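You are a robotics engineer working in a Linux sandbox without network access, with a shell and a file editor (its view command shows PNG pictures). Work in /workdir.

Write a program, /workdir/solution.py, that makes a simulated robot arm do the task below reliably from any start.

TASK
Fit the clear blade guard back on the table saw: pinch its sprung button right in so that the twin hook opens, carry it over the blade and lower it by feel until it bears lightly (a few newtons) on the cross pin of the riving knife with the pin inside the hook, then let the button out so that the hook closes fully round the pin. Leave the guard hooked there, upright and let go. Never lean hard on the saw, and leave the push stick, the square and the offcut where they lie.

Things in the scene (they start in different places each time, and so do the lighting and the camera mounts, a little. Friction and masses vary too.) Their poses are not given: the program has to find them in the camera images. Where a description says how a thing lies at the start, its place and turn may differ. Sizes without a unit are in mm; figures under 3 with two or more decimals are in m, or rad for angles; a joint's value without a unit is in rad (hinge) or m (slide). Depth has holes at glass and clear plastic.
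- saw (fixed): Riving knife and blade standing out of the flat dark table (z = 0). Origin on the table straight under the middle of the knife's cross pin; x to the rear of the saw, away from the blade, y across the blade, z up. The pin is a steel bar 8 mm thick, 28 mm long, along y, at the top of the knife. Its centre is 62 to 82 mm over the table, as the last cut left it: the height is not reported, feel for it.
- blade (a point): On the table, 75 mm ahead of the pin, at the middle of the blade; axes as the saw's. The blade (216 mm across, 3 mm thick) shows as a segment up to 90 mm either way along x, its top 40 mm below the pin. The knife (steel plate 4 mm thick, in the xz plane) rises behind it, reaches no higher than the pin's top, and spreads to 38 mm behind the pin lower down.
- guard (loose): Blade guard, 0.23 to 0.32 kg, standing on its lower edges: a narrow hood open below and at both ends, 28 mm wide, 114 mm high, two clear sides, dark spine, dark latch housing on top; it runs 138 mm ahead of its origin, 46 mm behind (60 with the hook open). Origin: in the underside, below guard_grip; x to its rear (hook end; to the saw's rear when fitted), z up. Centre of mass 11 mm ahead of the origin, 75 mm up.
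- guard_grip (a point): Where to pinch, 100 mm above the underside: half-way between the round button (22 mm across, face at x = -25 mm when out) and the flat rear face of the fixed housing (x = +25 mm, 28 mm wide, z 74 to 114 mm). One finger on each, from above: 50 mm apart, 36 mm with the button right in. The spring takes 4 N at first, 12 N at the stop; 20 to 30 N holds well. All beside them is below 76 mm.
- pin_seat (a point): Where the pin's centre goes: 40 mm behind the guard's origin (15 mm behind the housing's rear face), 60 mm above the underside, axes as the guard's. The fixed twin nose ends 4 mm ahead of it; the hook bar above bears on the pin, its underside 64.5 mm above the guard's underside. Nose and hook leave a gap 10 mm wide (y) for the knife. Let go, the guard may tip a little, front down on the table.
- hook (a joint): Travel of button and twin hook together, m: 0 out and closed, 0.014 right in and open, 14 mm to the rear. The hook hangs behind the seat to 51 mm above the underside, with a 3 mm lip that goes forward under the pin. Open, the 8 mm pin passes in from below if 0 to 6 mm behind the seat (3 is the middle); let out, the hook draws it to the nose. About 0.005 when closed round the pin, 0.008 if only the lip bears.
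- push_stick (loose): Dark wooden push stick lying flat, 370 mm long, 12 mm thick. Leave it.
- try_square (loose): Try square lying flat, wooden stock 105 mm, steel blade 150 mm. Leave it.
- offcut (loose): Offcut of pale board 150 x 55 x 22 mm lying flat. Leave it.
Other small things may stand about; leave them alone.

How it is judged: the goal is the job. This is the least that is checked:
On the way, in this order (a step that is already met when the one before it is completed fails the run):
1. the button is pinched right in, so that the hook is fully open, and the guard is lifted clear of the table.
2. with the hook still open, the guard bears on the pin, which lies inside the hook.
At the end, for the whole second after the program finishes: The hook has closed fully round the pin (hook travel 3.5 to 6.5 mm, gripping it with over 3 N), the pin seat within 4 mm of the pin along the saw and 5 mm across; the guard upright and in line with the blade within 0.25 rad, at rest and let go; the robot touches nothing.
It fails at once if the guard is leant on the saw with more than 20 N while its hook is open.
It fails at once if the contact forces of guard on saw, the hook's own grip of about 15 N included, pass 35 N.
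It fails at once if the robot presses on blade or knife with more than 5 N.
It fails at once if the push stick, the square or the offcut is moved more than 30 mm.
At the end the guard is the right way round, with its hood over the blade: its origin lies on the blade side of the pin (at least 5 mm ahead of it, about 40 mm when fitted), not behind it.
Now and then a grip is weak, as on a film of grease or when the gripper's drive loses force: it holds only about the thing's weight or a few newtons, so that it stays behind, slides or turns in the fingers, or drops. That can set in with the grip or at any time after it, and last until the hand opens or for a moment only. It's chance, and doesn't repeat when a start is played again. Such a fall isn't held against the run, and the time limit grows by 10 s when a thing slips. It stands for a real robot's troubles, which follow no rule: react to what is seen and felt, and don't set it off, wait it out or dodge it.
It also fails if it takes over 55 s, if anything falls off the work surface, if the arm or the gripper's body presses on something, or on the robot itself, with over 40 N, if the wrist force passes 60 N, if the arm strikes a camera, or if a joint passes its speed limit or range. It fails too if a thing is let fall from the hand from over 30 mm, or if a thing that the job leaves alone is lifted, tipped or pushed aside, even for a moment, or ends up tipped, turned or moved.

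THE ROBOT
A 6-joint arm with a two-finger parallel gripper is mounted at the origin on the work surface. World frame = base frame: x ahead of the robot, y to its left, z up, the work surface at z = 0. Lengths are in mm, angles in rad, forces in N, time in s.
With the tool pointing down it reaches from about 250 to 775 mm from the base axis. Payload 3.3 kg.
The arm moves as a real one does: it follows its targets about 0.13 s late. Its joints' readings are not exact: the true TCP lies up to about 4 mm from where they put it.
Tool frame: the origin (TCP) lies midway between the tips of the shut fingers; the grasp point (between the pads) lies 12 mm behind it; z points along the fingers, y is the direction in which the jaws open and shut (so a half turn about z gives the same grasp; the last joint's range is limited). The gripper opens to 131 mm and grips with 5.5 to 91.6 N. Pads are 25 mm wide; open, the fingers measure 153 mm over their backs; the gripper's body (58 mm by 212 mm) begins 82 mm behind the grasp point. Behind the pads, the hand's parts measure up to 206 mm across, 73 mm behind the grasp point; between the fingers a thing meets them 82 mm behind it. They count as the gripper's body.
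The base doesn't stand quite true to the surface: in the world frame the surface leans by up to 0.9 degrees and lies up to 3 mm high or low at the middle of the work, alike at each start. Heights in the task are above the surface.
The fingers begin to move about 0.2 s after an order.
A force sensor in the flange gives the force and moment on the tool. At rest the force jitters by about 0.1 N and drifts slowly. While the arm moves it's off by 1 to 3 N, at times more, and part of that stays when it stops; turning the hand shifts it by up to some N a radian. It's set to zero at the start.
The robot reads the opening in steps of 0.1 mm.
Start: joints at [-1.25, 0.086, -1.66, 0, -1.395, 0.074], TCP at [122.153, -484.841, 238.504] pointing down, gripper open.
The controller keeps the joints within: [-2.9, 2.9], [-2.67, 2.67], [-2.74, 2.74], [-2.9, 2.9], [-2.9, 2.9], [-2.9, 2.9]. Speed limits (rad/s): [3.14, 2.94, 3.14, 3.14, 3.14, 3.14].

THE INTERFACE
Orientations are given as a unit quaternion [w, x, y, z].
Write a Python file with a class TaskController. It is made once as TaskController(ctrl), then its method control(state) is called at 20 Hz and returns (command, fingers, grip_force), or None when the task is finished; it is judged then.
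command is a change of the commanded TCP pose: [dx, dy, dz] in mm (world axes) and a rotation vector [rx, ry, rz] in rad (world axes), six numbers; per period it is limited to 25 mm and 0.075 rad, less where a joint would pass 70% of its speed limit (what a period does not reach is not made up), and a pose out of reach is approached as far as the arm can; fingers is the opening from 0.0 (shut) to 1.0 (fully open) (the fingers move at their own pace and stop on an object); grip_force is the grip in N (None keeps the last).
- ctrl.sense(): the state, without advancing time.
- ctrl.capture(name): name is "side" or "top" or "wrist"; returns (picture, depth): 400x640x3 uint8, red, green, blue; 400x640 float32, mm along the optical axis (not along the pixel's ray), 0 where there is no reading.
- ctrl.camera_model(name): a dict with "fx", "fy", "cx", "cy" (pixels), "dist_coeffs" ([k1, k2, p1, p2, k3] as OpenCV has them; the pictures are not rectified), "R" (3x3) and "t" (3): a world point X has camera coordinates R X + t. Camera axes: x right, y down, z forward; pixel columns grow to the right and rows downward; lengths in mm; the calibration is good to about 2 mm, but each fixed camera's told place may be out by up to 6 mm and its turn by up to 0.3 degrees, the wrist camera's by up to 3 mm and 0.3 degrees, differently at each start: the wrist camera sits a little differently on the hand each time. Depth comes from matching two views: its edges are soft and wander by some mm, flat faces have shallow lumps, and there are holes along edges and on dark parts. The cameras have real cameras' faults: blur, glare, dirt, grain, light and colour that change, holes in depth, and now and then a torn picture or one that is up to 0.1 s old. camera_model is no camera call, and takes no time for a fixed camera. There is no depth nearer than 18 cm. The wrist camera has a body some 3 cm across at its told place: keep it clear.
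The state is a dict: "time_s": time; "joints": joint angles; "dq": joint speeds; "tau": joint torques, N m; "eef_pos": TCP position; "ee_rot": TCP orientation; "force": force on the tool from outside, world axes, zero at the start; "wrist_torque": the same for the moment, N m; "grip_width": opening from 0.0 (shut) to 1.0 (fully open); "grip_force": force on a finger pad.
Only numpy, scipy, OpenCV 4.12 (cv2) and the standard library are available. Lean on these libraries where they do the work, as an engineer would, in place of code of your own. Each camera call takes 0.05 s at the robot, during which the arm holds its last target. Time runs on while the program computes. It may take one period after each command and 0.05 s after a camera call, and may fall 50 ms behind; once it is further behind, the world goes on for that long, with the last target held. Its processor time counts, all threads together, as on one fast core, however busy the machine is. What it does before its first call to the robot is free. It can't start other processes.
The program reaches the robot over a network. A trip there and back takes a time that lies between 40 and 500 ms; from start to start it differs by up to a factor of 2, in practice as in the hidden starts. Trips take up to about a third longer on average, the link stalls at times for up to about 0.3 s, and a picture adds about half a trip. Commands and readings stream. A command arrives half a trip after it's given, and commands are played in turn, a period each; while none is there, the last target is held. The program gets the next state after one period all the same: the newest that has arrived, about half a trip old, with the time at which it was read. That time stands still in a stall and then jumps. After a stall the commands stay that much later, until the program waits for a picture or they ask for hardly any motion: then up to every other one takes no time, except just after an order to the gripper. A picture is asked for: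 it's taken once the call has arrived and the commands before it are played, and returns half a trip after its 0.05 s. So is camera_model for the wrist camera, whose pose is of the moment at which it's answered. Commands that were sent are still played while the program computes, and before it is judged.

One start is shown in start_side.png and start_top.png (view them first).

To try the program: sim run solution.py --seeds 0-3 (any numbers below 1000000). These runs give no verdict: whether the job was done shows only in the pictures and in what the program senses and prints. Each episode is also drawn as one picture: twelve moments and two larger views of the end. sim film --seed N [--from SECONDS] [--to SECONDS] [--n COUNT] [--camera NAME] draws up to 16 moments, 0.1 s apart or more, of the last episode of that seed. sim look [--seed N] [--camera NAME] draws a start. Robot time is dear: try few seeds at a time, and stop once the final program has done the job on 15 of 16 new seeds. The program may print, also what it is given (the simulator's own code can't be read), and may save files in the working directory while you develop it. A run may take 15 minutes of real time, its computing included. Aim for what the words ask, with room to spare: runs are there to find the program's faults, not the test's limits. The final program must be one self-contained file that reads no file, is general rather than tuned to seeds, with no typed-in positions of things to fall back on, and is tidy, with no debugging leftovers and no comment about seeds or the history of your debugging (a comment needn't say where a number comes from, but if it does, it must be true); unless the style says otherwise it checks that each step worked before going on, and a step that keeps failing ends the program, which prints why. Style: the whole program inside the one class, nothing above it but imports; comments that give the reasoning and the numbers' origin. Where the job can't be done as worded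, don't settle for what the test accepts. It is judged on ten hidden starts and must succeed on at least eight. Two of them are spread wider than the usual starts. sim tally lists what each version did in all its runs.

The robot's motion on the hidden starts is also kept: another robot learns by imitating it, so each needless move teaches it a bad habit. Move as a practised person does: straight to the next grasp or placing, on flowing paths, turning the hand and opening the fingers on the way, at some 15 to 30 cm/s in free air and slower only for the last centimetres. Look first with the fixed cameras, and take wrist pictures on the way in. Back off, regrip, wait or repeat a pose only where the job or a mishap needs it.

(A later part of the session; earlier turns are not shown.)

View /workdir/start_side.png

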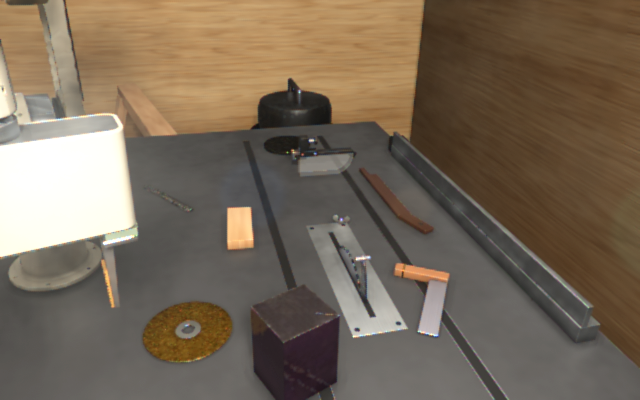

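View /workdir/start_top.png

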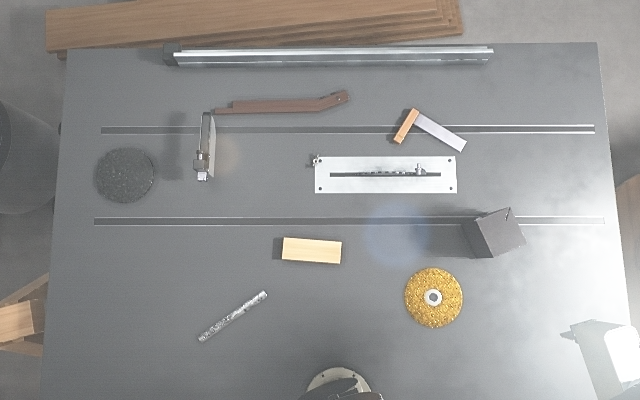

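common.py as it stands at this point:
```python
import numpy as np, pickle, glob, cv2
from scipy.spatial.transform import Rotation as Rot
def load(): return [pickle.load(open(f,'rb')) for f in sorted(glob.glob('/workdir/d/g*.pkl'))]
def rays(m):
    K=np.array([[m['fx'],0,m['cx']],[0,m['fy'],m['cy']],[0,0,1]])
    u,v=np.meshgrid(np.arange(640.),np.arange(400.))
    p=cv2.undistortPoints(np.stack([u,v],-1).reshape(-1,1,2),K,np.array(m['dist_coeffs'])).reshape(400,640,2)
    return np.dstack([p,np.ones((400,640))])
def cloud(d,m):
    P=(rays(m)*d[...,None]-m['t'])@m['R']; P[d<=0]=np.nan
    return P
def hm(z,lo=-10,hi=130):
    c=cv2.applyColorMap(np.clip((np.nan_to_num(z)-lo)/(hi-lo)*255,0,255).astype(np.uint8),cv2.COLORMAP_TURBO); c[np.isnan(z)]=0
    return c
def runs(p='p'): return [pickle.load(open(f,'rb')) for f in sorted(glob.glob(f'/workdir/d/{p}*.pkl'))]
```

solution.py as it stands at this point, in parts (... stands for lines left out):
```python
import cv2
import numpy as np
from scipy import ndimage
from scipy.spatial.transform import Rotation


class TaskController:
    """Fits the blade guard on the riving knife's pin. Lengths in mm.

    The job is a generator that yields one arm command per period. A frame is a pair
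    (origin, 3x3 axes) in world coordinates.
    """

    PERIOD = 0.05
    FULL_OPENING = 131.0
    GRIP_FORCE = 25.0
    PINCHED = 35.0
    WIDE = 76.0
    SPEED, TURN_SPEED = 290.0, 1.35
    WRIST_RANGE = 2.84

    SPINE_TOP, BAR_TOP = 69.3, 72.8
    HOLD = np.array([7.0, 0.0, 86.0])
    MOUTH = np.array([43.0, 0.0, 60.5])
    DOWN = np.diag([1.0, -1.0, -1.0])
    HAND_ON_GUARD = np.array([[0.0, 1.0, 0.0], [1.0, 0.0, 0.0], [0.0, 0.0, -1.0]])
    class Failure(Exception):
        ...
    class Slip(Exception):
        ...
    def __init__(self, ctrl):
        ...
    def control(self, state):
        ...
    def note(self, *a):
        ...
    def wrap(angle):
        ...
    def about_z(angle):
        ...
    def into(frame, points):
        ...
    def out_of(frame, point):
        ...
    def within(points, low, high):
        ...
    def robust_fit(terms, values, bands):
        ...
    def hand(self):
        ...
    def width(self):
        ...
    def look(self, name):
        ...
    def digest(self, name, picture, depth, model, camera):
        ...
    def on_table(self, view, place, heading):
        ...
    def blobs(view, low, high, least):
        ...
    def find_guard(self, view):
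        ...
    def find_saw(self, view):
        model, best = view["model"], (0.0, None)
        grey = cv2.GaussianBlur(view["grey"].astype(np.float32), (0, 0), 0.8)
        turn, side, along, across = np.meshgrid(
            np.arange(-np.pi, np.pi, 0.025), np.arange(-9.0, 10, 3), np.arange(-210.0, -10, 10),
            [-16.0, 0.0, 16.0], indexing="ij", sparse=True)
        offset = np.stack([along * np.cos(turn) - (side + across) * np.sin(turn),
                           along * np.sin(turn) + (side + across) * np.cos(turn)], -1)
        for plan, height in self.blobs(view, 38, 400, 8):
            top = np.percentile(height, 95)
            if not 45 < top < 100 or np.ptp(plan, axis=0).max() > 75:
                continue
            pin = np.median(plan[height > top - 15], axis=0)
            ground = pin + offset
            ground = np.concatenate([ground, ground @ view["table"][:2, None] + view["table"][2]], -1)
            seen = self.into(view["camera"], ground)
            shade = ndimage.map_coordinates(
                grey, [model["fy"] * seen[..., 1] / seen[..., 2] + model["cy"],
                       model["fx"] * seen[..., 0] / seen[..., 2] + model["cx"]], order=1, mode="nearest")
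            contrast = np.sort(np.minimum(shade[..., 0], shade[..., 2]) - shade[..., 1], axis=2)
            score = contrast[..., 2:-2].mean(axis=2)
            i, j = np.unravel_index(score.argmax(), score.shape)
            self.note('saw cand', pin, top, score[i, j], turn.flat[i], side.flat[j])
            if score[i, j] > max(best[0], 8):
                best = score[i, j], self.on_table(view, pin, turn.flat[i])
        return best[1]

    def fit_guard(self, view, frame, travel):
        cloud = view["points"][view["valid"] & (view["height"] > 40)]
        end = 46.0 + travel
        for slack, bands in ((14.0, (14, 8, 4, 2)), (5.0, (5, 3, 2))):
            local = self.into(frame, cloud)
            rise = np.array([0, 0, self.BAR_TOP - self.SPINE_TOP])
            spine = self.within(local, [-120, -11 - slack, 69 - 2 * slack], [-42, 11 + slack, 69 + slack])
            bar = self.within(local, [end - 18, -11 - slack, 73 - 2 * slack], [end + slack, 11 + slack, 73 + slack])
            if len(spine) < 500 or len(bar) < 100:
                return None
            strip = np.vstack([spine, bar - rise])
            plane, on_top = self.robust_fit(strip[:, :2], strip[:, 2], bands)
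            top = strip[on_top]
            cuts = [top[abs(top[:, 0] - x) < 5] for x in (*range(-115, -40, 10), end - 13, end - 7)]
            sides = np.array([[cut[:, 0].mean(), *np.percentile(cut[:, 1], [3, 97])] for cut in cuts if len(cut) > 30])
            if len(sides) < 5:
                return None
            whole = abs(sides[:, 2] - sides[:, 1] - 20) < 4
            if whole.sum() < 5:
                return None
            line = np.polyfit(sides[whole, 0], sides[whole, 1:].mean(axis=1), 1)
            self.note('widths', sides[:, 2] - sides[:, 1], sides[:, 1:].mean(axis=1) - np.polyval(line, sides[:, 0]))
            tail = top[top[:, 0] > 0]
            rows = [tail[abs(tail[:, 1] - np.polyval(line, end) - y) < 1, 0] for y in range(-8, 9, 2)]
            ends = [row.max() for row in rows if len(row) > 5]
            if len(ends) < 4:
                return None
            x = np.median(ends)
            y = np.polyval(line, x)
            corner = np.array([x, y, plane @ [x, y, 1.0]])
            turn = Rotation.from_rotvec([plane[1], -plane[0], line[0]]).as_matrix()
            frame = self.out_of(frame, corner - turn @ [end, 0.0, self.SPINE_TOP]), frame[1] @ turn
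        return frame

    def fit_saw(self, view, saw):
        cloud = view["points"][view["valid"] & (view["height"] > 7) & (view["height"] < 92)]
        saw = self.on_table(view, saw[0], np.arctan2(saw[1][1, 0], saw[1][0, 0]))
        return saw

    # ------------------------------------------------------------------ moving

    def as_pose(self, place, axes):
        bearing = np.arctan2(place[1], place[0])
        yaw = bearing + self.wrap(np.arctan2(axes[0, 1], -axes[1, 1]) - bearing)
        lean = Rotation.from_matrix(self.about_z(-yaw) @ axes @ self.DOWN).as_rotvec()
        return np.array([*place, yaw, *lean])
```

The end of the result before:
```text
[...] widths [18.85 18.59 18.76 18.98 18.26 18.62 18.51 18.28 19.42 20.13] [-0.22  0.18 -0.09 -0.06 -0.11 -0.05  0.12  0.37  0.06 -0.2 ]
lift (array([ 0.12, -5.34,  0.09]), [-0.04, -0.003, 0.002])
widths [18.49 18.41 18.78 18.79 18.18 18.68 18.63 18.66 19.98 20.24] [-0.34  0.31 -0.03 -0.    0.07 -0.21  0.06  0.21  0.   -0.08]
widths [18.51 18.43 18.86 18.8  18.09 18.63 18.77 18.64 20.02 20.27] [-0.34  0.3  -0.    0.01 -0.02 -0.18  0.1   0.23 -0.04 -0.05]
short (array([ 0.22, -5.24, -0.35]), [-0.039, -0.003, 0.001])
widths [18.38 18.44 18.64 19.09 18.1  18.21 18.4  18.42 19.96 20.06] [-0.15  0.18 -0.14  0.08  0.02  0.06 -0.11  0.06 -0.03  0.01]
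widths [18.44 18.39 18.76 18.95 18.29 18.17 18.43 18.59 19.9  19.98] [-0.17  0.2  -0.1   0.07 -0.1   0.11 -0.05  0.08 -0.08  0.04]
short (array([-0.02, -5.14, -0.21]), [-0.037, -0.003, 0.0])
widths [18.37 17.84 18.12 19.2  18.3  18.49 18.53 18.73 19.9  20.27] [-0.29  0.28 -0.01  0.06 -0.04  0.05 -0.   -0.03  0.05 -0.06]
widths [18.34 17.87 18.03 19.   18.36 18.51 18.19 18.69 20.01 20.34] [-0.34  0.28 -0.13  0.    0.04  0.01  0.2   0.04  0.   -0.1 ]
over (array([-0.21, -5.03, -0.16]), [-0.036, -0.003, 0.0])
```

```bash
cd /workdir; python3 - <<'E'
s=open('solution.py').read()
s=s[:s.index("    def fit_saw")]
s=s.replace("from scipy import ndimage\n","from scipy import ndimage\nfrom scipy.interpolate import BSpline\n")
s=s.replace("WIDE = 76.0","WIDE = 72.0")
s=s.replace("""            top = strip[on_top]
""","""            top = strip[on_top]
            core = top[abs(top[:, 1] - np.median(top[:, 1])) < 7]
            plane, _ = self.robust_fit(core[:, :2], core[:, 2], bands)
""")
s=s.replace("""            self.note('widths', sides[:, 2] - sides[:, 1], sides[:, 1:].mean(axis=1) - np.polyval(line, sides[:, 0]))
""","").replace("""            self.note('saw cand', pin, top, score[i, j], turn.flat[i], side.flat[j])
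""","")
s+='''    def fit_saw(self, view, saw):
        height = view["height"].astype(np.float32)
        square = np.ones((3, 3), np.uint8)
        beside_guard = cv2.dilate(height, square, iterations=3) > 98
        smooth = cv2.morphologyEx(height, cv2.MORPH_GRADIENT, square) < 14
        seen = (height > 7) & ~beside_guard
        saw = self.on_table(view, saw[0], self.heading(saw))
        facing = np.sign(self.into(saw, view["camera"][0])[1])

        faces = self.within(self.into(saw, view["points"][seen & smooth]), [-165, -22, 0], [50, 22, 48])
        if (faces[:, 0] < -40).sum() < 100:
            return None
        line, on_face = self.robust_fit(faces[:, 0], faces[:, 1], (20, 8, 4, 2, 1.2))
        if np.ptp(faces[on_face, 0]) < 70:
            return None
        saw = self.out_of(saw, [0.0, line[1] - 1.7 * facing, 0.0]), saw[1] @ self.about_z(line[0])

        head = self.within(self.into(saw, view["points"][seen]), [-25, -18, 52], [25, 18, 95])
        stubs = head[abs(head[:, 1]) > 5.5]
        if len(stubs) < 60:
            return None
        crest = np.percentile(stubs[:, 2], 80)
        stubs = stubs[abs(stubs[:, 2] - crest) < 4]
        stubs = stubs[abs(stubs[:, 0] - np.median(stubs[:, 0])) < 6]
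        if len(stubs) < 50 or np.ptp(stubs[:, 1]) < 20:
            return None
        middle = stubs.mean(axis=0) * [1, 0, 1]
        sight = (self.into(saw, view["camera"][0]) - middle) * [1, 0, 1]
        pin = middle - np.pi * sight / np.linalg.norm(sight)
        self.note('sawfit', line, on_face.sum(), len(faces), len(stubs), np.percentile(stubs[:, 1], [2, 98]), pin,
                  stubs[stubs[:, 1] > 0, 0].mean(), stubs[stubs[:, 1] < 0, 0].mean())
        return self.out_of(saw, pin), saw[1]

    @staticmethod
    def heading(frame):
        return np.arctan2(frame[1][1, 0], frame[1][0, 0])

    # ------------------------------------------------------------------ moving

    @staticmethod
    def shoulder(place):
        return np.arctan2(place[1], place[0]) + np.arcsin(37.0 / np.hypot(place[0], place[1]))

    def as_pose(self, place, axes):
        shoulder = self.shoulder(place)
        yaw = shoulder + self.wrap(np.arctan2(axes[0, 1], -axes[1, 1]) - shoulder)
        lean = Rotation.from_matrix(self.about_z(-yaw) @ axes @ self.DOWN).as_rotvec()
        return np.array([*place, yaw, *lean])

    def as_frame(self, pose):
        return pose[:3], self.about_z(pose[3]) @ Rotation.from_rotvec(pose[4:]).as_matrix() @ self.DOWN

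    def holding_pose(self, guard, grip=None):
        place, axes = grip or self.grip
        return self.as_pose(self.out_of(guard, place), guard[1] @ axes)

    def held_guard(self, hand):
        axes = hand[1] @ self.grip[1].T
        return hand[0] - axes @ self.grip[0], axes

    @staticmethod
    def shifted(pose, shift):
        return pose + np.r_[shift, np.zeros(4)]

    def step(self, pose):
        turn = Rotation.from_matrix(self.as_frame(pose)[1] @ self.as_frame(self.pose)[1].T)
        command = np.r_[pose[:3] - self.pose[:3], turn.as_rotvec()]
        self.pose = pose
        return command

    def wait(self, seconds):
        for _ in range(round(seconds / self.PERIOD)):
            yield np.zeros(6)

    def plan(self, corners, speed=SPEED, end_speed=0.0):
        corners = np.array([self.pose, *corners])
        degree = min(2, len(corners) - 1)
        knots = np.r_[np.zeros(degree), np.linspace(0, 1, len(corners) - degree + 1), np.ones(degree)]
        curve = BSpline(knots, corners, degree)(np.linspace(0, 1, 240))
        steps = np.diff(curve, axis=0)
        length = np.maximum(np.linalg.norm(steps[:, :3], axis=1),
                            np.linalg.norm(steps[:, 3:], axis=1) * speed / self.TURN_SPEED) + 1e-6
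        along = np.r_[0.0, np.cumsum(length)]
        bend = np.linalg.norm(np.diff(steps[:, :3] / length[:, None], axis=0), axis=1) / length[1:]
        limit = np.r_[0.0, np.minimum(speed ** 2, self.ACCELERATION / (bend + 1e-9)), end_speed ** 2]
        pace = np.sqrt((limit + 2 * self.ACCELERATION * abs(along - along[:, None])).min(axis=1))
        clock = np.r_[0.0, np.cumsum(2 * length / (pace[1:] + pace[:-1]))]
        ticks = np.linspace(0, clock[-1], int(clock[-1] / self.PERIOD) + 2)[1:]
        return np.column_stack([np.interp(ticks, clock, column) for column in curve.T])

    def follow(self, path):
        for pose in path:
            yield self.step(pose)

    def settle(self):
        for _ in range(20):
            if np.linalg.norm(self.state["eef_pos"] - self.pose[:3]) < 6:
                break
            yield np.zeros(6)

    # ------------------------------------------------------------------ the job

    def run(self):
        self.wrist_model = model = self.ctrl.camera_model("wrist")
        hand = self.hand()
        self.mount = self.into(hand, -model["R"].T @ model["t"]), hand[1].T @ model["R"].T
        self.pose = self.as_pose(*hand)
        view = self.look("top")
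        guard, saw = self.find_guard(view), self.find_saw(view)
        self.grip = self.HOLD, self.HAND_ON_GUARD
        hover = self.shifted(self.holding_pose(guard), [0, 0, 62])
        self.note('j6', self.shoulder(hover) - hover[3])
        via = (hover + self.pose) / 2
        via[:2] *= max(1, 520 / np.hypot(*via[:2]))
        via[2] = self.pose[2]
        self.opening = self.WIDE
        self.tag = 'reach'
        yield from self.follow(self.plan([via, hover]))
        yield from self.settle()
        self.tag = 'guard'
        view = self.look("wrist")
        guard = self.fit_guard(view, self.find_guard(view), 0.0)
        guard = self.on_table(view, self.out_of(guard, [0, 0, 70.0]), self.heading(guard))
        pinched = self.holding_pose(guard)
        around = self.shifted(pinched, -7 * guard[1][:, 0])
        yield from self.follow(self.plan([self.shifted(around, [0, 0, 45]), self.shifted(around, [0, 0, 30]), around], 150))
        self.tag = 'pinch'
        for opening, share in zip((66, 60, 54, 50, 47, 44, 41, 38, 35, 20, 20), (0, 0, 0, 0, 0, .2, .4, .6, .8, 1, 1)):
            self.opening = opening
            yield self.step(around + share * (pinched - around))
        for _ in range(20):
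            if self.width() < 36 and self.state["grip_force"] > 20:
                break
            yield np.zeros(6)
        self.tag = 'carry'
        view_pose = self.holding_pose((self.out_of(saw, [-88.0, -18.0, 56.0]), saw[1]))
        up = self.pose.copy()
        up[2] = view_pose[2]
        yield from self.follow(self.plan([up, up + 0.12 * (view_pose - up), view_pose]))
        yield from self.settle()
        self.tag = 'saw'
        view = self.look("wrist")
        hand = self.hand()
        nominal = self.held_guard(hand)
        guard = self.fit_guard(view, nominal, 14.0)
        self.note('in hand', self.into(nominal, self.out_of(guard, self.MOUTH)) - self.MOUTH,
                  Rotation.from_matrix(nominal[1].T @ guard[1]).as_rotvec())
        self.grip = self.into(guard, hand[0]), guard[1].T @ hand[1]
        pin = self.fit_saw(view, saw)
        seated = self.holding_pose((self.out_of(pin, -self.MOUTH), pin[1]))
        self.note('seated', seated)
        self.seated = seated
        self.tag = 'over'
        above = self.shifted(seated, [0, 0, 34])
        yield from self.follow(self.plan([above, self.shifted(seated, [0, 0, 24]), self.shifted(seated, [0, 0, 17])], 100, 6))
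        self.tag = 'feel'
        forces = []
        while self.pose[2] > seated[2] - 4:
            forces.append(self.state["force"][2])
            if len(forces) > 16 and forces[-1] - np.median(forces[8:]) > 2:
                break
            yield self.step(self.shifted(self.pose, [0, 0, -0.2]))
        self.tag = 'hold'
        yield from self.wait(1.0)
        self.look("wrist")
        self.tag = 'release'
        for opening in np.arange(35, 58, 0.7):
            self.opening = opening
            yield np.zeros(6)
        yield from self.wait(0.5)
        self.tag = 'leave'
        self.opening = 66
        yield from self.wait(0.3)
        yield from self.follow(self.plan([self.shifted(self.pose, [0, 0, 60])], 150))
        yield from self.settle()
        self.look("wrist")
'''
s=s.replace("    WRIST_RANGE","    ACCELERATION = 550.0\n    WRIST_RANGE")
open('solution.py','w').write(s)
E
cat > devtail.py <<'E'

import pickle, time
np.set_printoptions(precision=3,suppress=True,linewidth=200)
Base=TaskController
class Spy:
    def __init__(s,c,o): s.c=c; s.o=o
    def sense(s): return s.c.sense()
    def camera_model(s,n): return s.c.camera_model(n)
    def capture(s,n): return s.c.capture(n)
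class TaskController(Base):
    def __init__(s,c):
        s.log=[]; s.pics=[]; s.tag=''; s.notes=[]; super().__init__(c)
    def note(s,*a): print('%.2f'%s.state['time_s'],*a)
    def digest(s,name,picture,depth,model,camera):
        s.pics.append((name,s.tag,picture,depth,dict(model,R=camera[1].T,t=-camera[1].T@camera[0]),s.state,s.pose.copy() if hasattr(s,'pose') else None))
        return super().digest(name,picture,depth,model,camera)
    def dump(s):
        f=f'/workdir/d/r{time.time_ns()}.pkl'; print(f)
        pickle.dump(dict(log=s.log,pics=s.pics,seated=getattr(s,'seated',None)),open(f,'wb'))
    def control(s,st):
        try: r=super().control(st)
        except Exception: s.dump(); raise
        if r is None: s.dump(); return None
        s.log.append(dict(st,p=s.pose.copy(),open=s.opening,tag=s.tag))
        return r
E
cat > lg.py <<'E'
import sys
from common import *
np.set_printoptions(precision=2,suppress=True,linewidth=200,floatmode='fixed',sign=' ')
f=sys.argv[1]
r=pickle.load(open(sorted(glob.glob('d/r*.pkl'))[int(f)] if len(f)<5 else f,'rb'))
tags=sys.argv[2].split(','); S=r['seated'] if r['seated'] is not None else np.zeros(7)
for l in r['log'][::int(sys.argv[3]) if len(sys.argv)>3 else 1]:
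    if l['tag'] in tags: print('%.2f'%l['time_s'],l['tag'],'%.2f'%(l['p'][2]-S[2]),l['eef_pos']-(S[:3] if l['tag'] in 'over feel hold release' else l['p'][:3]),l['force'],l['wrist_torque'],'%.1f %.1f %.1f'%(l['open'],l['grip_width']*131,l['grip_force']))
E
cat solution.py devtail.py > dev.py; sim run dev.py --seeds 0-0; python3 lg.py -1 guard,pinch,over,feel,hold,release,leave
```

```text
seed 0: ran (20.36 s, 0.07 s of it while the program computed)
  peaks (forces smoothed over 0.04 s; joint_speed as a share of its limit): {'wrist_N': 8.67, 'joint_speed': 0.27}
  printed:
    0.38 j6 -0.9105090229219154
    8.67 in hand [0.284 0.385 1.137] [-0.003 -0.001 -0.001]
    8.67 sawfit [0.025 2.352] 1200 1385 241 [-12.563  14.144] [ 2.964  0.    78.279] 2.2607159264946843 2.0842021161112307
    8.67 seated [ 546.717 -168.623   98.777   -0.144    0.008   -0.007   -0.   ]
    /workdir/d/r1799214446069041618.pkl
seed 0 drawn, picture: /workdir/pics/film_17_0.png
1 run
4.12 guard 53.23 [-2.51 -4.99  2.82] [ -6.63 -14.91  -0.08] [-0.45  0.21  0.16] 72.0 72.0 0.0
4.49 guard 51.28 [-0.01 -1.27  3.48] [ -7.37 -14.61  -0.53] [-0.49  0.24  0.17] 72.0 72.0 0.0
4.53 guard 48.01 [ 0.45 -1.69  6.65] [ -7.28 -14.53  -0.53] [-0.51  0.24  0.16] 72.0 72.0 0.0
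4.58 guard 43.43 [ 1.03 -2.25 11.17] [ -7.05 -14.68  -0.20] [-0.49  0.24  0.17] 72.0 72.0 0.0
4.62 guard 37.52 [ 1.58 -2.99 17.01] [ -7.34 -15.14  -0.15] [-0.52  0.23  0.16] 72.0 72.0 0.0
4.67 guard 30.42 [ 2.05 -3.66 23.98] [ -7.70 -14.95  -0.36] [-0.53  0.28  0.18] 72.0 72.0 0.0
4.71 guard 23.56 [ 2.49 -3.88 30.69] [ -7.59 -15.11   0.23] [-0.52  0.27  0.15] 72.0 72.0 0.0
4.76 guard 16.76 [ 3.12 -3.35 37.13] [ -7.57 -15.25  -0.05] [-0.51  0.25  0.16] 72.0 72.0 0.0
4.84 guard 9.39 [ 4.71 -1.93 42.42] [ -6.81 -14.70   1.42] [-0.49  0.21  0.13] 72.0 72.0 0.0
4.88 guard 2.23 [ 4.74 -1.30 46.63] [ -6.39 -15.15   1.73] [-0.50  0.20  0.16] 72.0 72.0 0.0
4.93 guard -3.75 [ 3.96 -0.78 47.24] [ -6.05 -13.57   1.09] [-0.50  0.21  0.16] 72.0 72.0 0.0
4.98 guard -8.39 [ 2.65 -0.43 45.31] [ -5.97 -14.75   0.95] [-0.51  0.24  0.15] 72.0 72.0 0.0
5.03 guard -11.71 [ 1.44 -0.24 41.55] [ -6.69 -14.97  -0.30] [-0.50  0.25  0.15] 72.0 72.0 0.0
5.08 guard -13.69 [ 0.71 -0.16 36.35] [ -7.17 -14.73  -0.84] [-0.51  0.26  0.15] 72.0 72.0 0.0
5.13 guard -14.37 [ 0.41 -0.10 29.83] [ -8.41 -15.15  -1.24] [-0.51  0.25  0.16] 72.0 72.0 0.0
5.19 pinch -14.37 [ 0.11 -0.10 21.51] [ -7.34 -16.15  -0.51] [-0.51  0.24  0.17] 66.0 72.0 0.0
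5.24 pinch -14.37 [-0.15 -0.15 14.99] [ -6.60 -15.66  -0.27] [-0.49  0.22  0.14] 60.0 72.0 0.0
5.29 pinch -14.37 [-0.42 -0.28  9.45] [ -6.56 -15.26  -0.93] [-0.50  0.24  0.17] 54.0 72.0 0.0
5.33 pinch -14.37 [-0.54 -0.32  6.47] [ -7.12 -14.62  -1.58] [-0.52  0.24  0.18] 50.0 72.0 0.0
5.38 pinch -14.37 [-0.63 -0.36  3.22] [ -7.11 -14.34  -0.56] [-0.51  0.24  0.15] 47.0 72.0 0.0
5.42 pinch -14.37 [-1.94  0.01  1.34] [ -7.21 -14.82  -0.74] [-0.51  0.25  0.16] 44.0 72.0 0.0
5.48 pinch -14.37 [-3.03  0.46  0.60] [ -7.05 -14.90  -0.21] [-0.51  0.25  0.15] 41.0 72.0 0.0
5.54 pinch -14.37 [-4.07  0.95  0.58] [ -6.88 -15.00  -0.18] [-0.52  0.23  0.16] 38.0 72.0 0.0
5.58 pinch -14.37 [-5.30  1.36  0.57] [ -6.89 -14.70  -0.13] [-0.49  0.23  0.17] 35.0 70.3 0.0
5.61 pinch -14.37 [-6.60  1.73  0.56] [ -6.89 -14.59   0.27] [-0.50  0.24  0.16] 20.0 67.9 0.0
5.66 pinch -14.37 [-6.55  1.76  0.59] [ -6.72 -14.73  -0.07] [-0.50  0.24  0.15] 20.0 62.6 0.0
5.72 pinch -14.37 [-6.58  1.74  0.42] [ -6.75 -15.08   0.72] [-0.51  0.22  0.16] 20.0 55.4 0.0
5.78 pinch -14.37 [-6.82  1.67 -0.33] [ -8.99 -14.69   2.71] [-0.41  0.78  0.14] 20.0 51.1 1.3
5.83 pinch -14.37 [-5.98  1.89 -0.65] [ -4.86 -17.24   8.28] [-0.94 -0.27  0.17] 20.0 47.7 6.9
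5.88 pinch -14.37 [-4.09  2.43 -0.54] [ -7.12 -15.87   1.43] [-0.63  0.45  0.21] 20.0 44.1 7.5
5.93 pinch -14.37 [-2.38  2.46 -0.62] [ -6.24 -15.56   3.31] [-0.73  0.50  0.21] 20.0 41.1 9.4
5.99 pinch -14.37 [-0.92  2.14 -0.52] [ -5.73 -14.35   1.57] [-0.56  0.27  0.17] 20.0 37.7 11.6
8.32 over 46.36 [-8.13 55.07 48.82] [-8.97 -4.31 -2.15] [-0.24  0.32  0.07] 20.0 35.1 25.0
8.72 over 45.89 [-8.25 50.38 48.16] [-8.48 -3.28 -2.28] [-0.15  0.30  0.06] 20.0 35.1 25.0
8.76 over 45.07 [-8.24 50.36 48.14] [-8.34 -2.97 -2.35] [-0.15  0.30  0.06] 20.0 35.1 25.0
8.81 over 43.92 [-8.22 50.38 48.10] [-8.48 -3.31 -2.35] [-0.15  0.30  0.06] 20.0 35.1 25.0
8.87 over 42.67 [-8.20 50.32 48.07] [-8.67 -2.95 -2.74] [-0.14  0.29  0.05] 20.0 35.1 25.0
8.92 over 41.38 [-8.20 49.99 48.05] [-8.67 -2.95 -1.87] [-0.12  0.30  0.07] 20.0 35.1 25.0
8.97 over 40.05 [-8.34 48.88 47.51] [-8.44 -3.45 -1.49] [-0.09  0.30  0.05] 20.0 35.1 25.0
9.02 over 38.66 [-8.65 47.38 46.61] [-8.67 -2.57 -1.48] [-0.08  0.30  0.06] 20.0 35.1 25.0
9.06 over 37.19 [-9.11 45.18 45.18] [-9.65 -2.80 -2.00] [-0.06  0.32  0.06] 20.0 35.1 25.0
9.11 over 35.62 [-9.37 41.57 43.35] [-9.78 -2.95 -2.61] [-0.09  0.36  0.06] 20.0 35.1 25.0
9.14 over 33.88 [-9.05 38.71 42.37] [-8.53 -2.74 -1.97] [-0.13  0.34  0.06] 20.0 35.1 25.0
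9.22 over 32.08 [-7.34 31.63 40.67] [-9.12 -4.39 -3.12] [-0.17  0.31  0.06] 20.0 35.1 25.0
9.28 over 30.44 [-5.91 26.38 39.66] [-8.43 -3.12 -1.75] [-0.15  0.28  0.06] 20.0 35.1 25.0
9.31 over 29.05 [-5.17 23.41 39.06] [-8.74 -3.94 -2.70] [-0.14  0.29  0.06] 20.0 35.1 25.0
9.38 over 27.15 [-3.81 17.37 37.65] [-8.71 -3.36 -1.96] [-0.17  0.31  0.07] 20.0 35.1 25.0
9.43 over 23.91 [-2.86 12.98 36.29] [-8.66 -3.13 -1.14] [-0.16  0.31  0.07] 20.0 35.1 25.0
9.45 over 20.28 [-2.36 10.83 35.56] [-8.48 -3.36 -1.65] [-0.17  0.30  0.06] 20.0 35.1 25.0
9.47 over 17.97 [-1.94  8.75 34.74] [-8.34 -4.10 -1.74] [-0.19  0.29  0.07] 20.0 35.1 25.0
9.53 over 17.00 [-1.19  4.98 33.07] [-8.49 -3.80 -2.66] [-0.23  0.30  0.10] 20.0 35.1 25.0
9.61 feel 16.80 [-0.50  0.93 30.21] [-7.67 -4.59 -1.57] [-0.26  0.30  0.06] 20.0 35.1 25.0
9.67 feel 16.60 [-0.03 -0.15 28.52] [-9.23 -4.38 -1.84] [-0.21  0.35  0.07] 20.0 35.1 25.0
9.72 feel 16.40 [ 1.09 -0.59 27.32] [-9.53 -3.80 -2.61] [-0.19  0.35  0.07] 20.0 35.1 25.0
9.77 feel 16.20 [ 2.47 -0.86 25.86] [-8.61 -3.32 -1.64] [-0.16  0.26  0.05] 20.0 35.1 25.0
9.82 feel 16.00 [ 2.79 -0.92 23.26] [-7.69 -3.69 -2.33] [-0.19  0.26  0.06] 20.0 35.1 25.0
9.87 feel 15.80 [ 2.18 -0.77 21.23] [-8.88 -3.72 -2.90] [-0.17  0.29  0.08] 20.0 35.1 25.0
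9.90 feel 15.60 [ 1.57 -0.58 19.87] [-9.35 -3.19 -3.00] [-0.16  0.35  0.05] 20.0 35.1 25.0
9.95 feel 15.40 [ 0.86 -0.39 18.45] [-8.97 -3.41 -2.74] [-0.17  0.35  0.06] 20.0 35.1 25.0
9.98 feel 15.20 [ 0.60 -0.33 17.89] [-9.19 -3.43 -2.86] [-0.16  0.33  0.08] 20.0 35.1 25.0
10.07 feel 15.00 [ 0.54 -0.32 17.31] [-9.00 -3.54 -2.11] [-0.17  0.32  0.06] 20.0 35.1 25.0
10.11 feel 14.80 [ 0.58 -0.30 17.23] [-8.90 -3.50 -2.09] [-0.17  0.32  0.07] 20.0 35.1 25.0
10.15 feel 14.60 [ 0.57 -0.32 17.09] [-8.53 -3.37 -2.34] [-0.16  0.32  0.07] 20.0 35.1 25.0
10.22 feel 14.40 [ 0.50 -0.32 16.76] [-8.88 -3.62 -2.19] [-0.17  0.31  0.08] 20.0 35.1 25.0
10.26 feel 14.20 [ 0.42 -0.29 16.51] [-9.02 -3.51 -2.35] [-0.18  0.31  0.07] 20.0 35.1 25.0
10.31 feel 14.00 [ 0.31 -0.25 16.19] [-8.60 -4.02 -2.43] [-0.17  0.30  0.07] 20.0 35.1 25.0
10.38 feel 13.80 [ 0.23 -0.23 15.80] [-8.51 -3.73 -2.06] [-0.18  0.33  0.07] 20.0 35.1 25.0
10.43 feel 13.60 [ 0.16 -0.24 15.54] [-8.31 -3.64 -2.09] [-0.18  0.30  0.07] 20.0 35.1 25.0
10.44 feel 13.40 [ 0.16 -0.22 15.44] [-8.71 -3.20 -2.02] [-0.16  0.31  0.05] 20.0 35.1 25.0
10.49 feel 13.20 [ 0.12 -0.21 15.19] [-8.68 -3.78 -2.35] [-0.17  0.32  0.05] 20.0 35.1 25.0
10.57 feel 13.00 [ 0.09 -0.21 14.82] [-8.88 -3.63 -2.04] [-0.16  0.32  0.06] 20.0 35.1 25.0
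10.62 feel 12.80 [ 0.08 -0.21 14.65] [-8.59 -3.61 -1.98] [-0.16  0.31  0.05] 20.0 35.1 25.0
10.65 feel 12.60 [ 0.09 -0.20 14.51] [-8.39 -3.59 -1.93] [-0.17  0.30  0.06] 20.0 35.1 25.0
10.72 feel 12.40 [ 0.06 -0.21 14.23] [-8.54 -3.65 -1.74] [-0.16  0.31  0.05] 20.0 35.1 25.0
10.77 feel 12.20 [ 0.07 -0.22 14.05] [-8.86 -3.50 -1.84] [-0.16  0.31  0.07] 20.0 35.1 25.0
10.82 feel 12.00 [ 0.04 -0.21 13.77] [-8.72 -3.92 -2.10] [-0.16  0.32  0.06] 20.0 35.1 25.0
10.86 feel 11.80 [ 0.06 -0.21 13.66] [-8.65 -3.63 -1.97] [-0.17  0.31  0.04] 20.0 35.1 25.0
10.90 feel 11.60 [ 0.04 -0.18 13.47] [-8.46 -3.44 -1.88] [-0.16  0.30  0.06] 20.0 35.1 25.0
10.97 feel 11.40 [ 0.06 -0.20 13.20] [-8.57 -3.87 -2.13] [-0.16  0.31  0.06] 20.0 35.1 25.0
11.01 feel 11.20 [ 0.05 -0.21 13.05] [-8.58 -3.53 -2.28] [-0.16  0.32  0.07] 20.0 35.1 25.0
11.07 feel 11.00 [ 0.07 -0.19 12.81] [-8.51 -3.38 -2.39] [-0.18  0.31  0.07] 20.0 35.1 25.0
11.12 feel 10.80 [ 0.05 -0.23 12.59] [-8.75 -3.76 -2.35] [-0.18  0.32  0.07] 20.0 35.1 25.0
11.17 feel 10.60 [ 0.04 -0.21 12.41] [-9.17 -3.53 -2.35] [-0.17  0.32  0.07] 20.0 35.1 25.0
11.22 feel 10.40 [ 0.03 -0.21 12.20] [-9.14 -3.30 -2.99] [-0.18  0.33  0.08] 20.0 35.1 25.0
11.25 feel 10.20 [ 0.04 -0.22 12.07] [-8.77 -3.66 -2.41] [-0.17  0.33  0.08] 20.0 35.1 25.0
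11.30 feel 10.00 [ 0.06 -0.22 11.89] [-8.93 -3.77 -2.21] [-0.17  0.34  0.07] 20.0 35.1 25.0
11.37 feel 9.80 [ 0.04 -0.22 11.61] [-9.17 -3.65 -2.31] [-0.16  0.33  0.07] 20.0 35.1 25.0
11.43 feel 9.60 [ 0.03 -0.20 11.38] [-8.69 -3.82 -2.57] [-0.18  0.32  0.08] 20.0 35.1 25.0
11.47 feel 9.40 [ 0.05 -0.21 11.18] [-8.72 -3.62 -2.88] [-0.17  0.32  0.06] 20.0 35.1 25.0
11.53 feel 9.20 [ 0.06 -0.22 11.00] [-8.84 -3.70 -2.47] [-0.16  0.32  0.07] 20.0 35.1 25.0
11.57 feel 9.00 [ 0.04 -0.21 10.80] [-8.78 -3.38 -2.31] [-0.16  0.32  0.06] 20.0 35.1 25.0
11.59 feel 8.80 [ 0.04 -0.21 10.71] [-8.80 -3.37 -2.00] [-0.17  0.34  0.06] 20.0 35.1 25.0
11.64 feel 8.60 [ 0.05 -0.21 10.51] [-9.04 -3.76 -1.83] [-0.15  0.31  0.06] 20.0 35.1 25.0
11.72 feel 8.40 [ 0.03 -0.22 10.20] [-8.79 -3.63 -2.25] [-0.17  0.32  0.09] 20.0 35.1 25.0
11.77 feel 8.20 [ 0.04 -0.22  9.98] [-8.69 -3.83 -2.31] [-0.18  0.31  0.06] 20.0 35.1 25.0
11.82 feel 8.00 [ 0.04 -0.20  9.81] [-8.52 -3.79 -2.50] [-0.17  0.31  0.06] 20.0 35.1 25.0
11.87 feel 7.80 [ 0.04 -0.20  9.60] [-8.97 -3.82 -2.16] [-0.18  0.31  0.06] 20.0 35.1 25.0
11.92 feel 7.60 [ 0.05 -0.21  9.40] [-8.19 -3.69 -2.19] [-0.16  0.31  0.07] 20.0 35.1 25.0
11.97 feel 7.40 [ 0.04 -0.22  9.21] [-8.50 -3.40 -2.42] [-0.17  0.32  0.07] 20.0 35.1 25.0
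12.03 feel 7.20 [ 0.03 -0.19  8.97] [-8.62 -3.88 -2.56] [-0.18  0.32  0.07] 20.0 35.1 25.0
12.07 feel 7.00 [ 0.03 -0.22  8.76] [-8.48 -3.35 -2.40] [-0.18  0.32  0.06] 20.0 35.1 25.0
12.12 feel 6.80 [ 0.03 -0.22  8.57] [-8.31 -3.81 -2.22] [-0.16  0.31  0.07] 20.0 35.1 25.0
12.18 feel 6.60 [ 0.05 -0.21  8.39] [-8.50 -3.81 -2.42] [-0.18  0.31  0.06] 20.0 35.1 25.0
12.21 feel 6.40 [ 0.04 -0.22  8.24] [-8.83 -3.70 -2.04] [-0.17  0.32  0.07] 20.0 35.1 25.0
12.28 feel 6.20 [ 0.04 -0.23  7.98] [-8.67 -3.56 -2.43] [-0.15  0.32  0.06] 20.0 35.1 25.0
12.31 feel 6.00 [ 0.05 -0.21  7.85] [-8.82 -3.47 -2.16] [-0.18  0.32  0.07] 20.0 35.1 25.0
12.34 feel 5.80 [ 0.05 -0.22  7.73] [-8.58 -3.42 -2.26] [-0.16  0.32  0.06] 20.0 35.1 25.0
12.39 feel 5.60 [ 0.05 -0.24  7.53] [-8.69 -3.34 -2.19] [-0.16  0.30  0.06] 20.0 35.1 25.0
12.47 feel 5.40 [ 0.03 -0.21  7.16] [-8.94 -3.29 -1.84] [-0.16  0.31  0.08] 20.0 35.1 25.0
12.52 feel 5.20 [ 0.05 -0.18  7.00] [-8.44 -3.30 -2.50] [-0.15  0.31  0.07] 20.0 35.1 25.0
12.57 feel 5.00 [ 0.07 -0.11  6.81] [-8.56 -3.01 -2.36] [-0.16  0.32  0.05] 20.0 35.1 25.0
12.61 feel 4.80 [ 0.04 -0.09  6.60] [-8.62 -3.37 -2.13] [-0.17  0.30  0.06] 20.0 35.1 25.0
12.65 feel 4.60 [ 0.05 -0.10  6.44] [-8.46 -3.38 -2.02] [-0.15  0.33  0.06] 20.0 35.1 25.0
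12.72 feel 4.40 [ 0.06 -0.09  6.18] [-8.73 -3.39 -2.54] [-0.15  0.30  0.05] 20.0 35.1 25.0
12.77 feel 4.20 [ 0.05 -0.10  5.98] [-8.59 -3.54 -2.07] [-0.17  0.30  0.06] 20.0 35.1 25.0
12.81 feel 4.00 [ 0.05 -0.09  5.82] [-8.24 -2.86 -2.18] [-0.17  0.32  0.07] 20.0 35.1 25.0
12.87 feel 3.80 [ 0.06 -0.10  5.59] [-8.65 -3.59 -2.12] [-0.17  0.31  0.08] 20.0 35.1 25.0
12.93 feel 3.60 [ 0.05 -0.11  5.36] [-8.55 -3.63 -2.26] [-0.16  0.31  0.06] 20.0 35.1 25.0
12.97 feel 3.40 [ 0.06 -0.11  5.19] [-8.45 -3.84 -1.80] [-0.17  0.31  0.06] 20.0 35.1 25.0
13.02 feel 3.20 [ 0.07 -0.10  5.00] [-8.15 -3.70 -2.16] [-0.17  0.30  0.05] 20.0 35.1 25.0
13.05 feel 3.00 [ 0.07 -0.08  4.87] [-8.48 -3.74 -2.07] [-0.15  0.31  0.07] 20.0 35.1 25.0
13.10 feel 2.80 [ 0.07 -0.09  4.67] [-8.39 -3.39 -2.43] [-0.15  0.29  0.07] 20.0 35.1 25.0
13.15 feel 2.60 [ 0.05 -0.10  4.45] [-8.21 -3.73 -2.16] [-0.17  0.32  0.07] 20.0 35.1 25.0
13.21 feel 2.40 [ 0.04 -0.10  4.20] [-8.44 -3.69 -2.06] [-0.16  0.31  0.05] 20.0 35.1 25.0
13.27 feel 2.20 [ 0.05 -0.10  3.97] [-8.78 -3.50 -2.30] [-0.16  0.32  0.06] 20.0 35.1 25.0
13.31 feel 2.00 [ 0.07 -0.11  3.84] [-8.55 -3.73 -2.28] [-0.19  0.32  0.06] 20.0 35.1 25.0
13.38 feel 1.80 [ 0.07 -0.12  3.57] [-8.59 -3.57 -2.26] [-0.19  0.31  0.07] 20.0 35.1 25.0
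13.42 feel 1.60 [ 0.05 -0.10  3.39] [-8.87 -3.46 -2.07] [-0.19  0.32  0.07] 20.0 35.1 25.0
13.47 feel 1.40 [ 0.06 -0.10  3.21] [-9.01 -3.30 -2.22] [-0.16  0.32  0.08] 20.0 35.1 25.0
13.52 feel 1.20 [ 0.05 -0.10  2.97] [-8.98 -3.16 -1.91] [-0.17  0.32  0.07] 20.0 35.1 25.0
13.57 feel 1.00 [ 0.05 -0.11  2.79] [-9.22 -3.41 -2.22] [-0.17  0.32  0.07] 20.0 35.1 25.0
13.62 feel 0.80 [ 0.05 -0.10  2.55] [-8.96 -3.73 -2.33] [-0.16  0.33  0.07] 20.0 35.1 25.0
13.66 feel 0.60 [ 0.05 -0.11  2.43] [-8.59 -3.85 -2.17] [-0.18  0.32  0.09] 20.0 35.1 25.0
13.70 feel 0.40 [ 0.06 -0.11  2.27] [-8.62 -3.66 -2.27] [-0.18  0.32  0.07] 20.0 35.1 25.0
13.75 feel 0.20 [ 0.04 -0.10  2.05] [-8.92 -3.59 -2.14] [-0.17  0.32  0.07] 20.0 35.1 25.0
13.80 feel -0.00 [ 0.05 -0.12  1.85] [-8.90 -3.87 -2.08] [-0.17  0.32  0.06] 20.0 35.1 25.0
13.84 feel -0.20 [ 0.07 -0.11  1.70] [-8.74 -3.72 -2.27] [-0.17  0.31  0.06] 20.0 35.1 25.0
13.92 feel -0.40 [ 0.04 -0.11  1.38] [-9.09 -3.56 -1.89] [-0.17  0.32  0.06] 20.0 35.1 25.0
13.97 feel -0.60 [ 0.07 -0.11  1.24] [-9.27 -3.42 -0.58] [-0.18  0.37  0.06] 20.0 35.1 25.0
14.00 hold -0.60 [ 0.12 -0.12  1.18] [-9.01 -2.98 -0.04] [-0.15  0.39  0.05] 20.0 35.1 25.0
14.05 hold -0.60 [ 0.15 -0.13  1.10] [-9.60 -2.80  1.01] [-0.17  0.46  0.04] 20.0 35.1 25.0
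14.12 hold -0.60 [ 0.24 -0.16  1.04] [-9.50 -3.19  3.09] [-0.22  0.56  0.03] 20.0 35.1 25.0
14.16 hold -0.60 [ 0.29 -0.17  0.99] [-9.87 -2.67  4.23] [-0.21  0.61  0.03] 20.0 35.1 25.0
14.22 hold -0.60 [ 0.39 -0.21  0.92] [-10.25  -2.15   6.55] [-0.24  0.72  0.02] 20.0 35.1 25.0
14.27 hold -0.60 [ 0.44 -0.23  0.90] [-10.89  -2.65   7.77] [-0.24  0.76 -0.00] 20.0 35.1 25.0
14.32 hold -0.60 [ 0.46 -0.22  0.88] [-10.89  -2.17   8.07] [-0.23  0.80  0.00] 20.0 35.1 25.0
14.37 hold -0.60 [ 0.48 -0.23  0.88] [-10.93  -2.35   7.98] [-0.27  0.79 -0.02] 20.0 35.1 25.0
14.42 hold -0.60 [ 0.50 -0.24  0.88] [-10.66  -2.19   8.01] [-0.30  0.79 -0.00] 20.0 35.1 25.0
14.47 hold -0.60 [ 0.51 -0.24  0.87] [-10.79  -2.59   7.91] [-0.28  0.83  0.00] 20.0 35.1 25.0
14.52 hold -0.60 [ 0.52 -0.23  0.89] [-11.07  -2.47   7.77] [-0.30  0.84  0.01] 20.0 35.1 25.0
14.57 hold -0.60 [ 0.52 -0.24  0.89] [-10.75  -2.61   8.16] [-0.29  0.83 -0.00] 20.0 35.1 25.0
14.60 hold -0.60 [ 0.50 -0.24  0.89] [-10.73  -2.22   8.02] [-0.27  0.82 -0.02] 20.0 35.1 25.0
14.65 hold -0.60 [ 0.51 -0.24  0.88] [-10.89  -2.58   7.81] [-0.27  0.82 -0.00] 20.0 35.1 25.0
14.72 hold -0.60 [ 0.51 -0.25  0.89] [-10.91  -2.58   7.82] [-0.28  0.82 -0.01] 20.0 35.1 25.0
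14.78 hold -0.60 [ 0.51 -0.25  0.88] [-10.69  -2.59   7.73] [-0.30  0.83 -0.00] 20.0 35.1 25.0
14.82 hold -0.60 [ 0.51 -0.23  0.89] [-10.78  -2.45   7.91] [-0.30  0.82 -0.00] 20.0 35.1 25.0
14.84 hold -0.60 [ 0.49 -0.24  0.87] [-10.91  -2.76   7.83] [-0.29  0.83  0.02] 20.0 35.1 25.0
14.88 hold -0.60 [ 0.50 -0.23  0.89] [-11.03  -2.55   7.74] [-0.29  0.82 -0.00] 20.0 35.1 25.0
14.96 hold -0.60 [ 0.52 -0.25  0.91] [-10.89  -2.32   7.84] [-0.29  0.82  0.01] 20.0 35.1 25.0
15.00 release -0.60 [ 0.49 -0.25  0.88] [-10.91  -2.59   7.76] [-0.30  0.82 -0.01] 35.0 35.1 25.0
15.37 release -0.60 [ 0.49 -0.24  0.87] [-11.02  -2.31   7.66] [-0.29  0.83  0.00] 35.7 35.1 25.0
15.43 release -0.60 [ 0.50 -0.25  0.88] [-10.94  -2.42   7.87] [-0.28  0.83 -0.01] 36.4 35.1 25.0
15.47 release -0.60 [ 0.53 -0.24  0.90] [-10.73  -2.66   7.79] [-0.29  0.83  0.01] 37.1 35.1 25.0
15.52 release -0.60 [ 0.51 -0.23  0.88] [-11.01  -2.83   7.88] [-0.29  0.83 -0.01] 37.8 35.1 25.0
15.57 release -0.60 [ 0.51 -0.24  0.88] [-10.75  -2.45   7.83] [-0.29  0.84 -0.01] 38.5 35.1 25.0
15.60 release -0.60 [ 0.52 -0.24  0.89] [-10.95  -2.98   8.05] [-0.29  0.83 -0.00] 39.2 35.1 25.0
15.68 release -0.60 [ 0.51 -0.24  0.90] [-10.47  -2.50   7.90] [-0.29  0.83 -0.00] 39.9 35.1 25.0
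15.73 release -0.60 [ 0.52 -0.27  0.85] [-9.94 -4.06  5.75] [-0.58  0.64  0.03] 40.6 35.5 17.0
15.78 release -0.60 [ 0.66 -0.36  0.83] [-9.99 -3.97  4.60] [-0.57  0.60  0.03] 41.3 35.8 11.5
15.82 release -0.60 [ 0.74 -0.49  0.81] [-9.69 -4.57  5.33] [-0.71  0.53  0.05] 42.0 36.5 10.8
15.87 release -0.60 [ 0.79 -0.54  0.80] [-9.59 -4.73  5.39] [-0.80  0.50  0.05] 42.7 37.0 10.4
15.91 release -0.60 [ 0.82 -0.59  0.80] [-9.53 -4.68  5.30] [-0.82  0.47  0.06] 43.4 37.6 10.1
15.93 release -0.60 [ 0.86 -0.60  0.83] [-9.00 -4.67  5.68] [-0.77  0.44  0.08] 44.1 37.9 9.9
15.98 release -0.60 [ 0.85 -0.63  0.82] [-9.18 -4.74  5.42] [-0.81  0.45  0.08] 44.8 38.4 9.6
16.07 release -0.60 [ 0.85 -0.51  0.78] [-8.15  0.70  4.86] [ 0.59  0.13  0.06] 45.5 39.6 6.2
16.12 release -0.60 [ 0.89 -0.30  0.75] [-7.43  3.97  3.69] [ 1.45  0.07  0.08] 46.2 40.2 4.2
16.18 release -0.60 [ 0.90  0.04  0.56] [-7.34  4.27  3.94] [ 1.53 -0.02  0.06] 46.9 40.9 3.9
16.23 release -0.60 [ 0.81  0.17  0.38] [-6.91  4.08  3.61] [ 1.52 -0.06  0.06] 47.6 41.6 3.9
16.27 release -0.60 [ 0.74  0.20  0.27] [-6.99  3.91  3.88] [ 1.50 -0.09  0.09] 48.3 42.3 3.9
16.33 release -0.60 [ 0.74  0.20  0.25] [-7.13  3.78  3.79] [ 1.46 -0.08  0.08] 49.0 43.0 3.8
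16.35 release -0.60 [ 0.75  0.21  0.26] [-6.98  3.86  3.66] [ 1.43 -0.09  0.07] 49.7 43.2 3.7
16.38 release -0.60 [ 0.74  0.21  0.25] [-7.15  3.67  3.69] [ 1.43 -0.08  0.07] 50.4 43.7 3.7
16.40 release -0.60 [ 0.73  0.21  0.23] [-7.28  3.48  3.42] [ 1.39 -0.06  0.08] 51.1 44.0 3.6
16.52 release -0.60 [ 0.70  0.18  0.21] [-7.22  3.39  3.32] [ 1.32 -0.06  0.07] 51.8 45.7 3.4
16.57 release -0.60 [ 0.70  0.18  0.19] [-6.98  3.29  3.13] [ 1.29 -0.08  0.07] 52.5 46.3 3.4
16.61 release -0.60 [ 0.72  0.18  0.20] [-7.02  2.98  2.61] [ 1.25 -0.05  0.08] 53.2 46.9 3.3
16.67 release -0.60 [ 0.71  0.19  0.20] [-7.20  2.77  2.80] [ 1.20 -0.05  0.07] 53.9 47.7 3.2
16.72 release -0.60 [ 0.68  0.19  0.15] [-7.30  2.88  2.84] [ 1.16 -0.03  0.07] 54.6 48.4 3.1
16.77 release -0.60 [ 0.69  0.19  0.15] [-7.41  2.21  2.39] [ 1.16 -0.02  0.05] 55.3 49.0 3.1
16.82 release -0.60 [ 0.70  0.17  0.17] [-7.13  2.37  2.24] [ 1.12 -0.03  0.06] 56.0 49.7 3.0
16.88 release -0.60 [ 0.64  0.12  0.08] [-7.27 -2.02 -0.05] [ 0.18  0.07  0.04] 56.7 50.7 1.0
16.93 release -0.60 [ 0.40  0.17 -0.17] [-7.47 -2.76 -0.92] [ 0.08  0.13  0.04] 57.4 51.3 0.6
16.98 release -0.60 [ 0.20  0.19 -0.39] [-8.20 -2.77 -0.98] [ 0.03  0.17  0.05] 57.4 51.8 0.6
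17.03 release -0.60 [ 0.05  0.25 -0.58] [-8.13 -2.59 -0.76] [ 0.07  0.18  0.06] 57.4 52.7 0.6
17.08 release -0.60 [ 0.00  0.22 -0.63] [-8.03 -2.48 -0.67] [ 0.08  0.21  0.03] 57.4 53.4 0.6
17.13 release -0.60 [-0.04  0.06 -0.61] [-8.28 -2.47 -0.66] [ 0.05  0.23  0.04] 57.4 54.1 0.6
17.18 release -0.60 [-0.08 -0.06 -0.61] [-8.28 -2.45 -0.86] [ 0.04  0.23  0.06] 57.4 54.7 0.5
17.21 release -0.60 [-0.06 -0.11 -0.58] [-8.22 -2.93 -0.84] [-0.01  0.26  0.07] 57.4 55.1 0.4
17.28 release -0.60 [-0.11 -0.19 -0.60] [-8.36 -2.33 -1.07] [ 0.06  0.24  0.05] 57.4 56.2 0.5
17.32 release -0.60 [-0.10 -0.24 -0.57] [-8.05 -2.75 -1.12] [ 0.06  0.21  0.07] 57.4 56.7 0.6
17.35 release -0.60 [-0.10 -0.25 -0.57] [-8.29 -2.82 -1.15] [ 0.00  0.24  0.05] 57.4 57.0 0.5
17.43 release -0.60 [-0.10 -0.32 -0.56] [-8.49 -2.83 -1.14] [ 0.02  0.25  0.06] 57.4 57.4 0.5
17.48 leave -0.60 [-0.13 -0.34  0.05] [-8.46 -2.79 -1.38] [ 0.01  0.26  0.06] 66.0 57.4 0.5
17.51 leave -0.60 [-0.11 -0.34  0.04] [-8.39 -3.14 -1.09] [ 0.02  0.26  0.07] 66.0 57.4 0.5
17.58 leave -0.60 [-0.12 -0.34  0.04] [-8.56 -2.78 -0.98] [ 0.03  0.23  0.07] 66.0 57.4 0.5
17.62 leave -0.60 [-0.13 -0.35  0.03] [-8.41 -2.87 -1.12] [ 0.02  0.24  0.05] 66.0 57.4 0.6
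17.68 leave -0.60 [-0.12 -0.36  0.05] [-8.42 -2.87 -1.17] [ 0.04  0.27  0.06] 66.0 57.4 0.6
17.72 leave -0.60 [-0.12 -0.35  0.03] [-8.71 -2.24 -1.22] [ 0.06  0.25  0.06] 66.0 57.4 0.6
17.78 leave 0.04 [-0.12 -0.38 -0.59] [-8.40 -2.76 -1.04] [ 0.07  0.25  0.06] 66.0 57.4 0.6
17.81 leave 1.94 [-0.14 -0.37 -2.52] [-8.47 -2.51 -1.19] [ 0.07  0.24  0.05] 66.0 57.4 0.6
17.86 leave 5.12 [-0.13 -0.40 -5.69] [-8.60 -3.16 -0.79] [-0.07  0.31  0.06] 66.0 57.7 0.2
17.91 leave 9.56 [ -0.16  -0.44 -10.13] [-8.73 -2.37 -1.66] [ 0.10  0.28  0.07] 66.0 62.5 0.7
17.98 leave 15.27 [ -0.16  -0.58 -15.79] [-8.97 -3.78 -0.06] [-0.15  0.31  0.06] 66.0 65.3 0.0
18.02 leave 22.19 [ -0.18  -0.63 -22.73] [-8.49 -3.81  0.28] [-0.14  0.31  0.05] 66.0 65.8 0.0
18.08 leave 29.40 [ -0.17  -0.64 -29.90] [-8.47 -3.79 -0.17] [-0.13  0.31  0.05] 66.0 65.9 0.0
18.12 leave 36.61 [ -0.19  -0.63 -37.12] [-7.87 -3.72 -0.00] [-0.14  0.24  0.06] 66.0 66.0 0.0
18.18 leave 43.53 [ -1.98  -0.18 -43.87] [-9.00 -4.32 -1.80] [-0.14  0.30  0.06] 66.0 66.0 0.0
18.23 leave 49.24 [ -3.34   0.17 -48.13] [-9.57 -4.56 -1.75] [-0.12  0.35  0.07] 66.0 66.0 0.0
18.27 leave 53.68 [ -3.83   0.30 -48.48] [-9.03 -3.71 -1.70] [-0.11  0.32  0.06] 66.0 66.0 0.0
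18.32 leave 56.86 [ -3.21   0.16 -45.21] [-8.30 -3.31 -0.14] [-0.15  0.30  0.07] 66.0 66.0 0.0
18.36 leave 58.76 [ -2.49  -0.01 -41.92] [-8.65 -3.61  0.84] [-0.13  0.30  0.07] 66.0 66.0 0.0
18.38 leave 59.40 [ -2.10  -0.09 -39.82] [-7.94 -2.82  0.84] [-0.13  0.30  0.08] 66.0 66.0 0.0
18.46 leave 59.40 [ -0.44  -0.46 -25.86] [-8.96 -3.83  0.05] [-0.15  0.28  0.06] 66.0 66.0 0.0
18.52 leave 59.40 [  0.34  -0.64 -15.95] [-8.94 -3.85  0.60] [-0.14  0.31  0.08] 66.0 66.0 0.0
18.57 leave 59.40 [  0.68  -0.73 -11.00] [-9.23 -3.02  1.63] [-0.14  0.29  0.07] 66.0 66.0 0.0
18.62 leave 59.40 [ 0.96 -0.79 -6.43] [-9.09 -2.62 -0.42] [-0.12  0.30  0.07] 66.0 66.0 0.0
```

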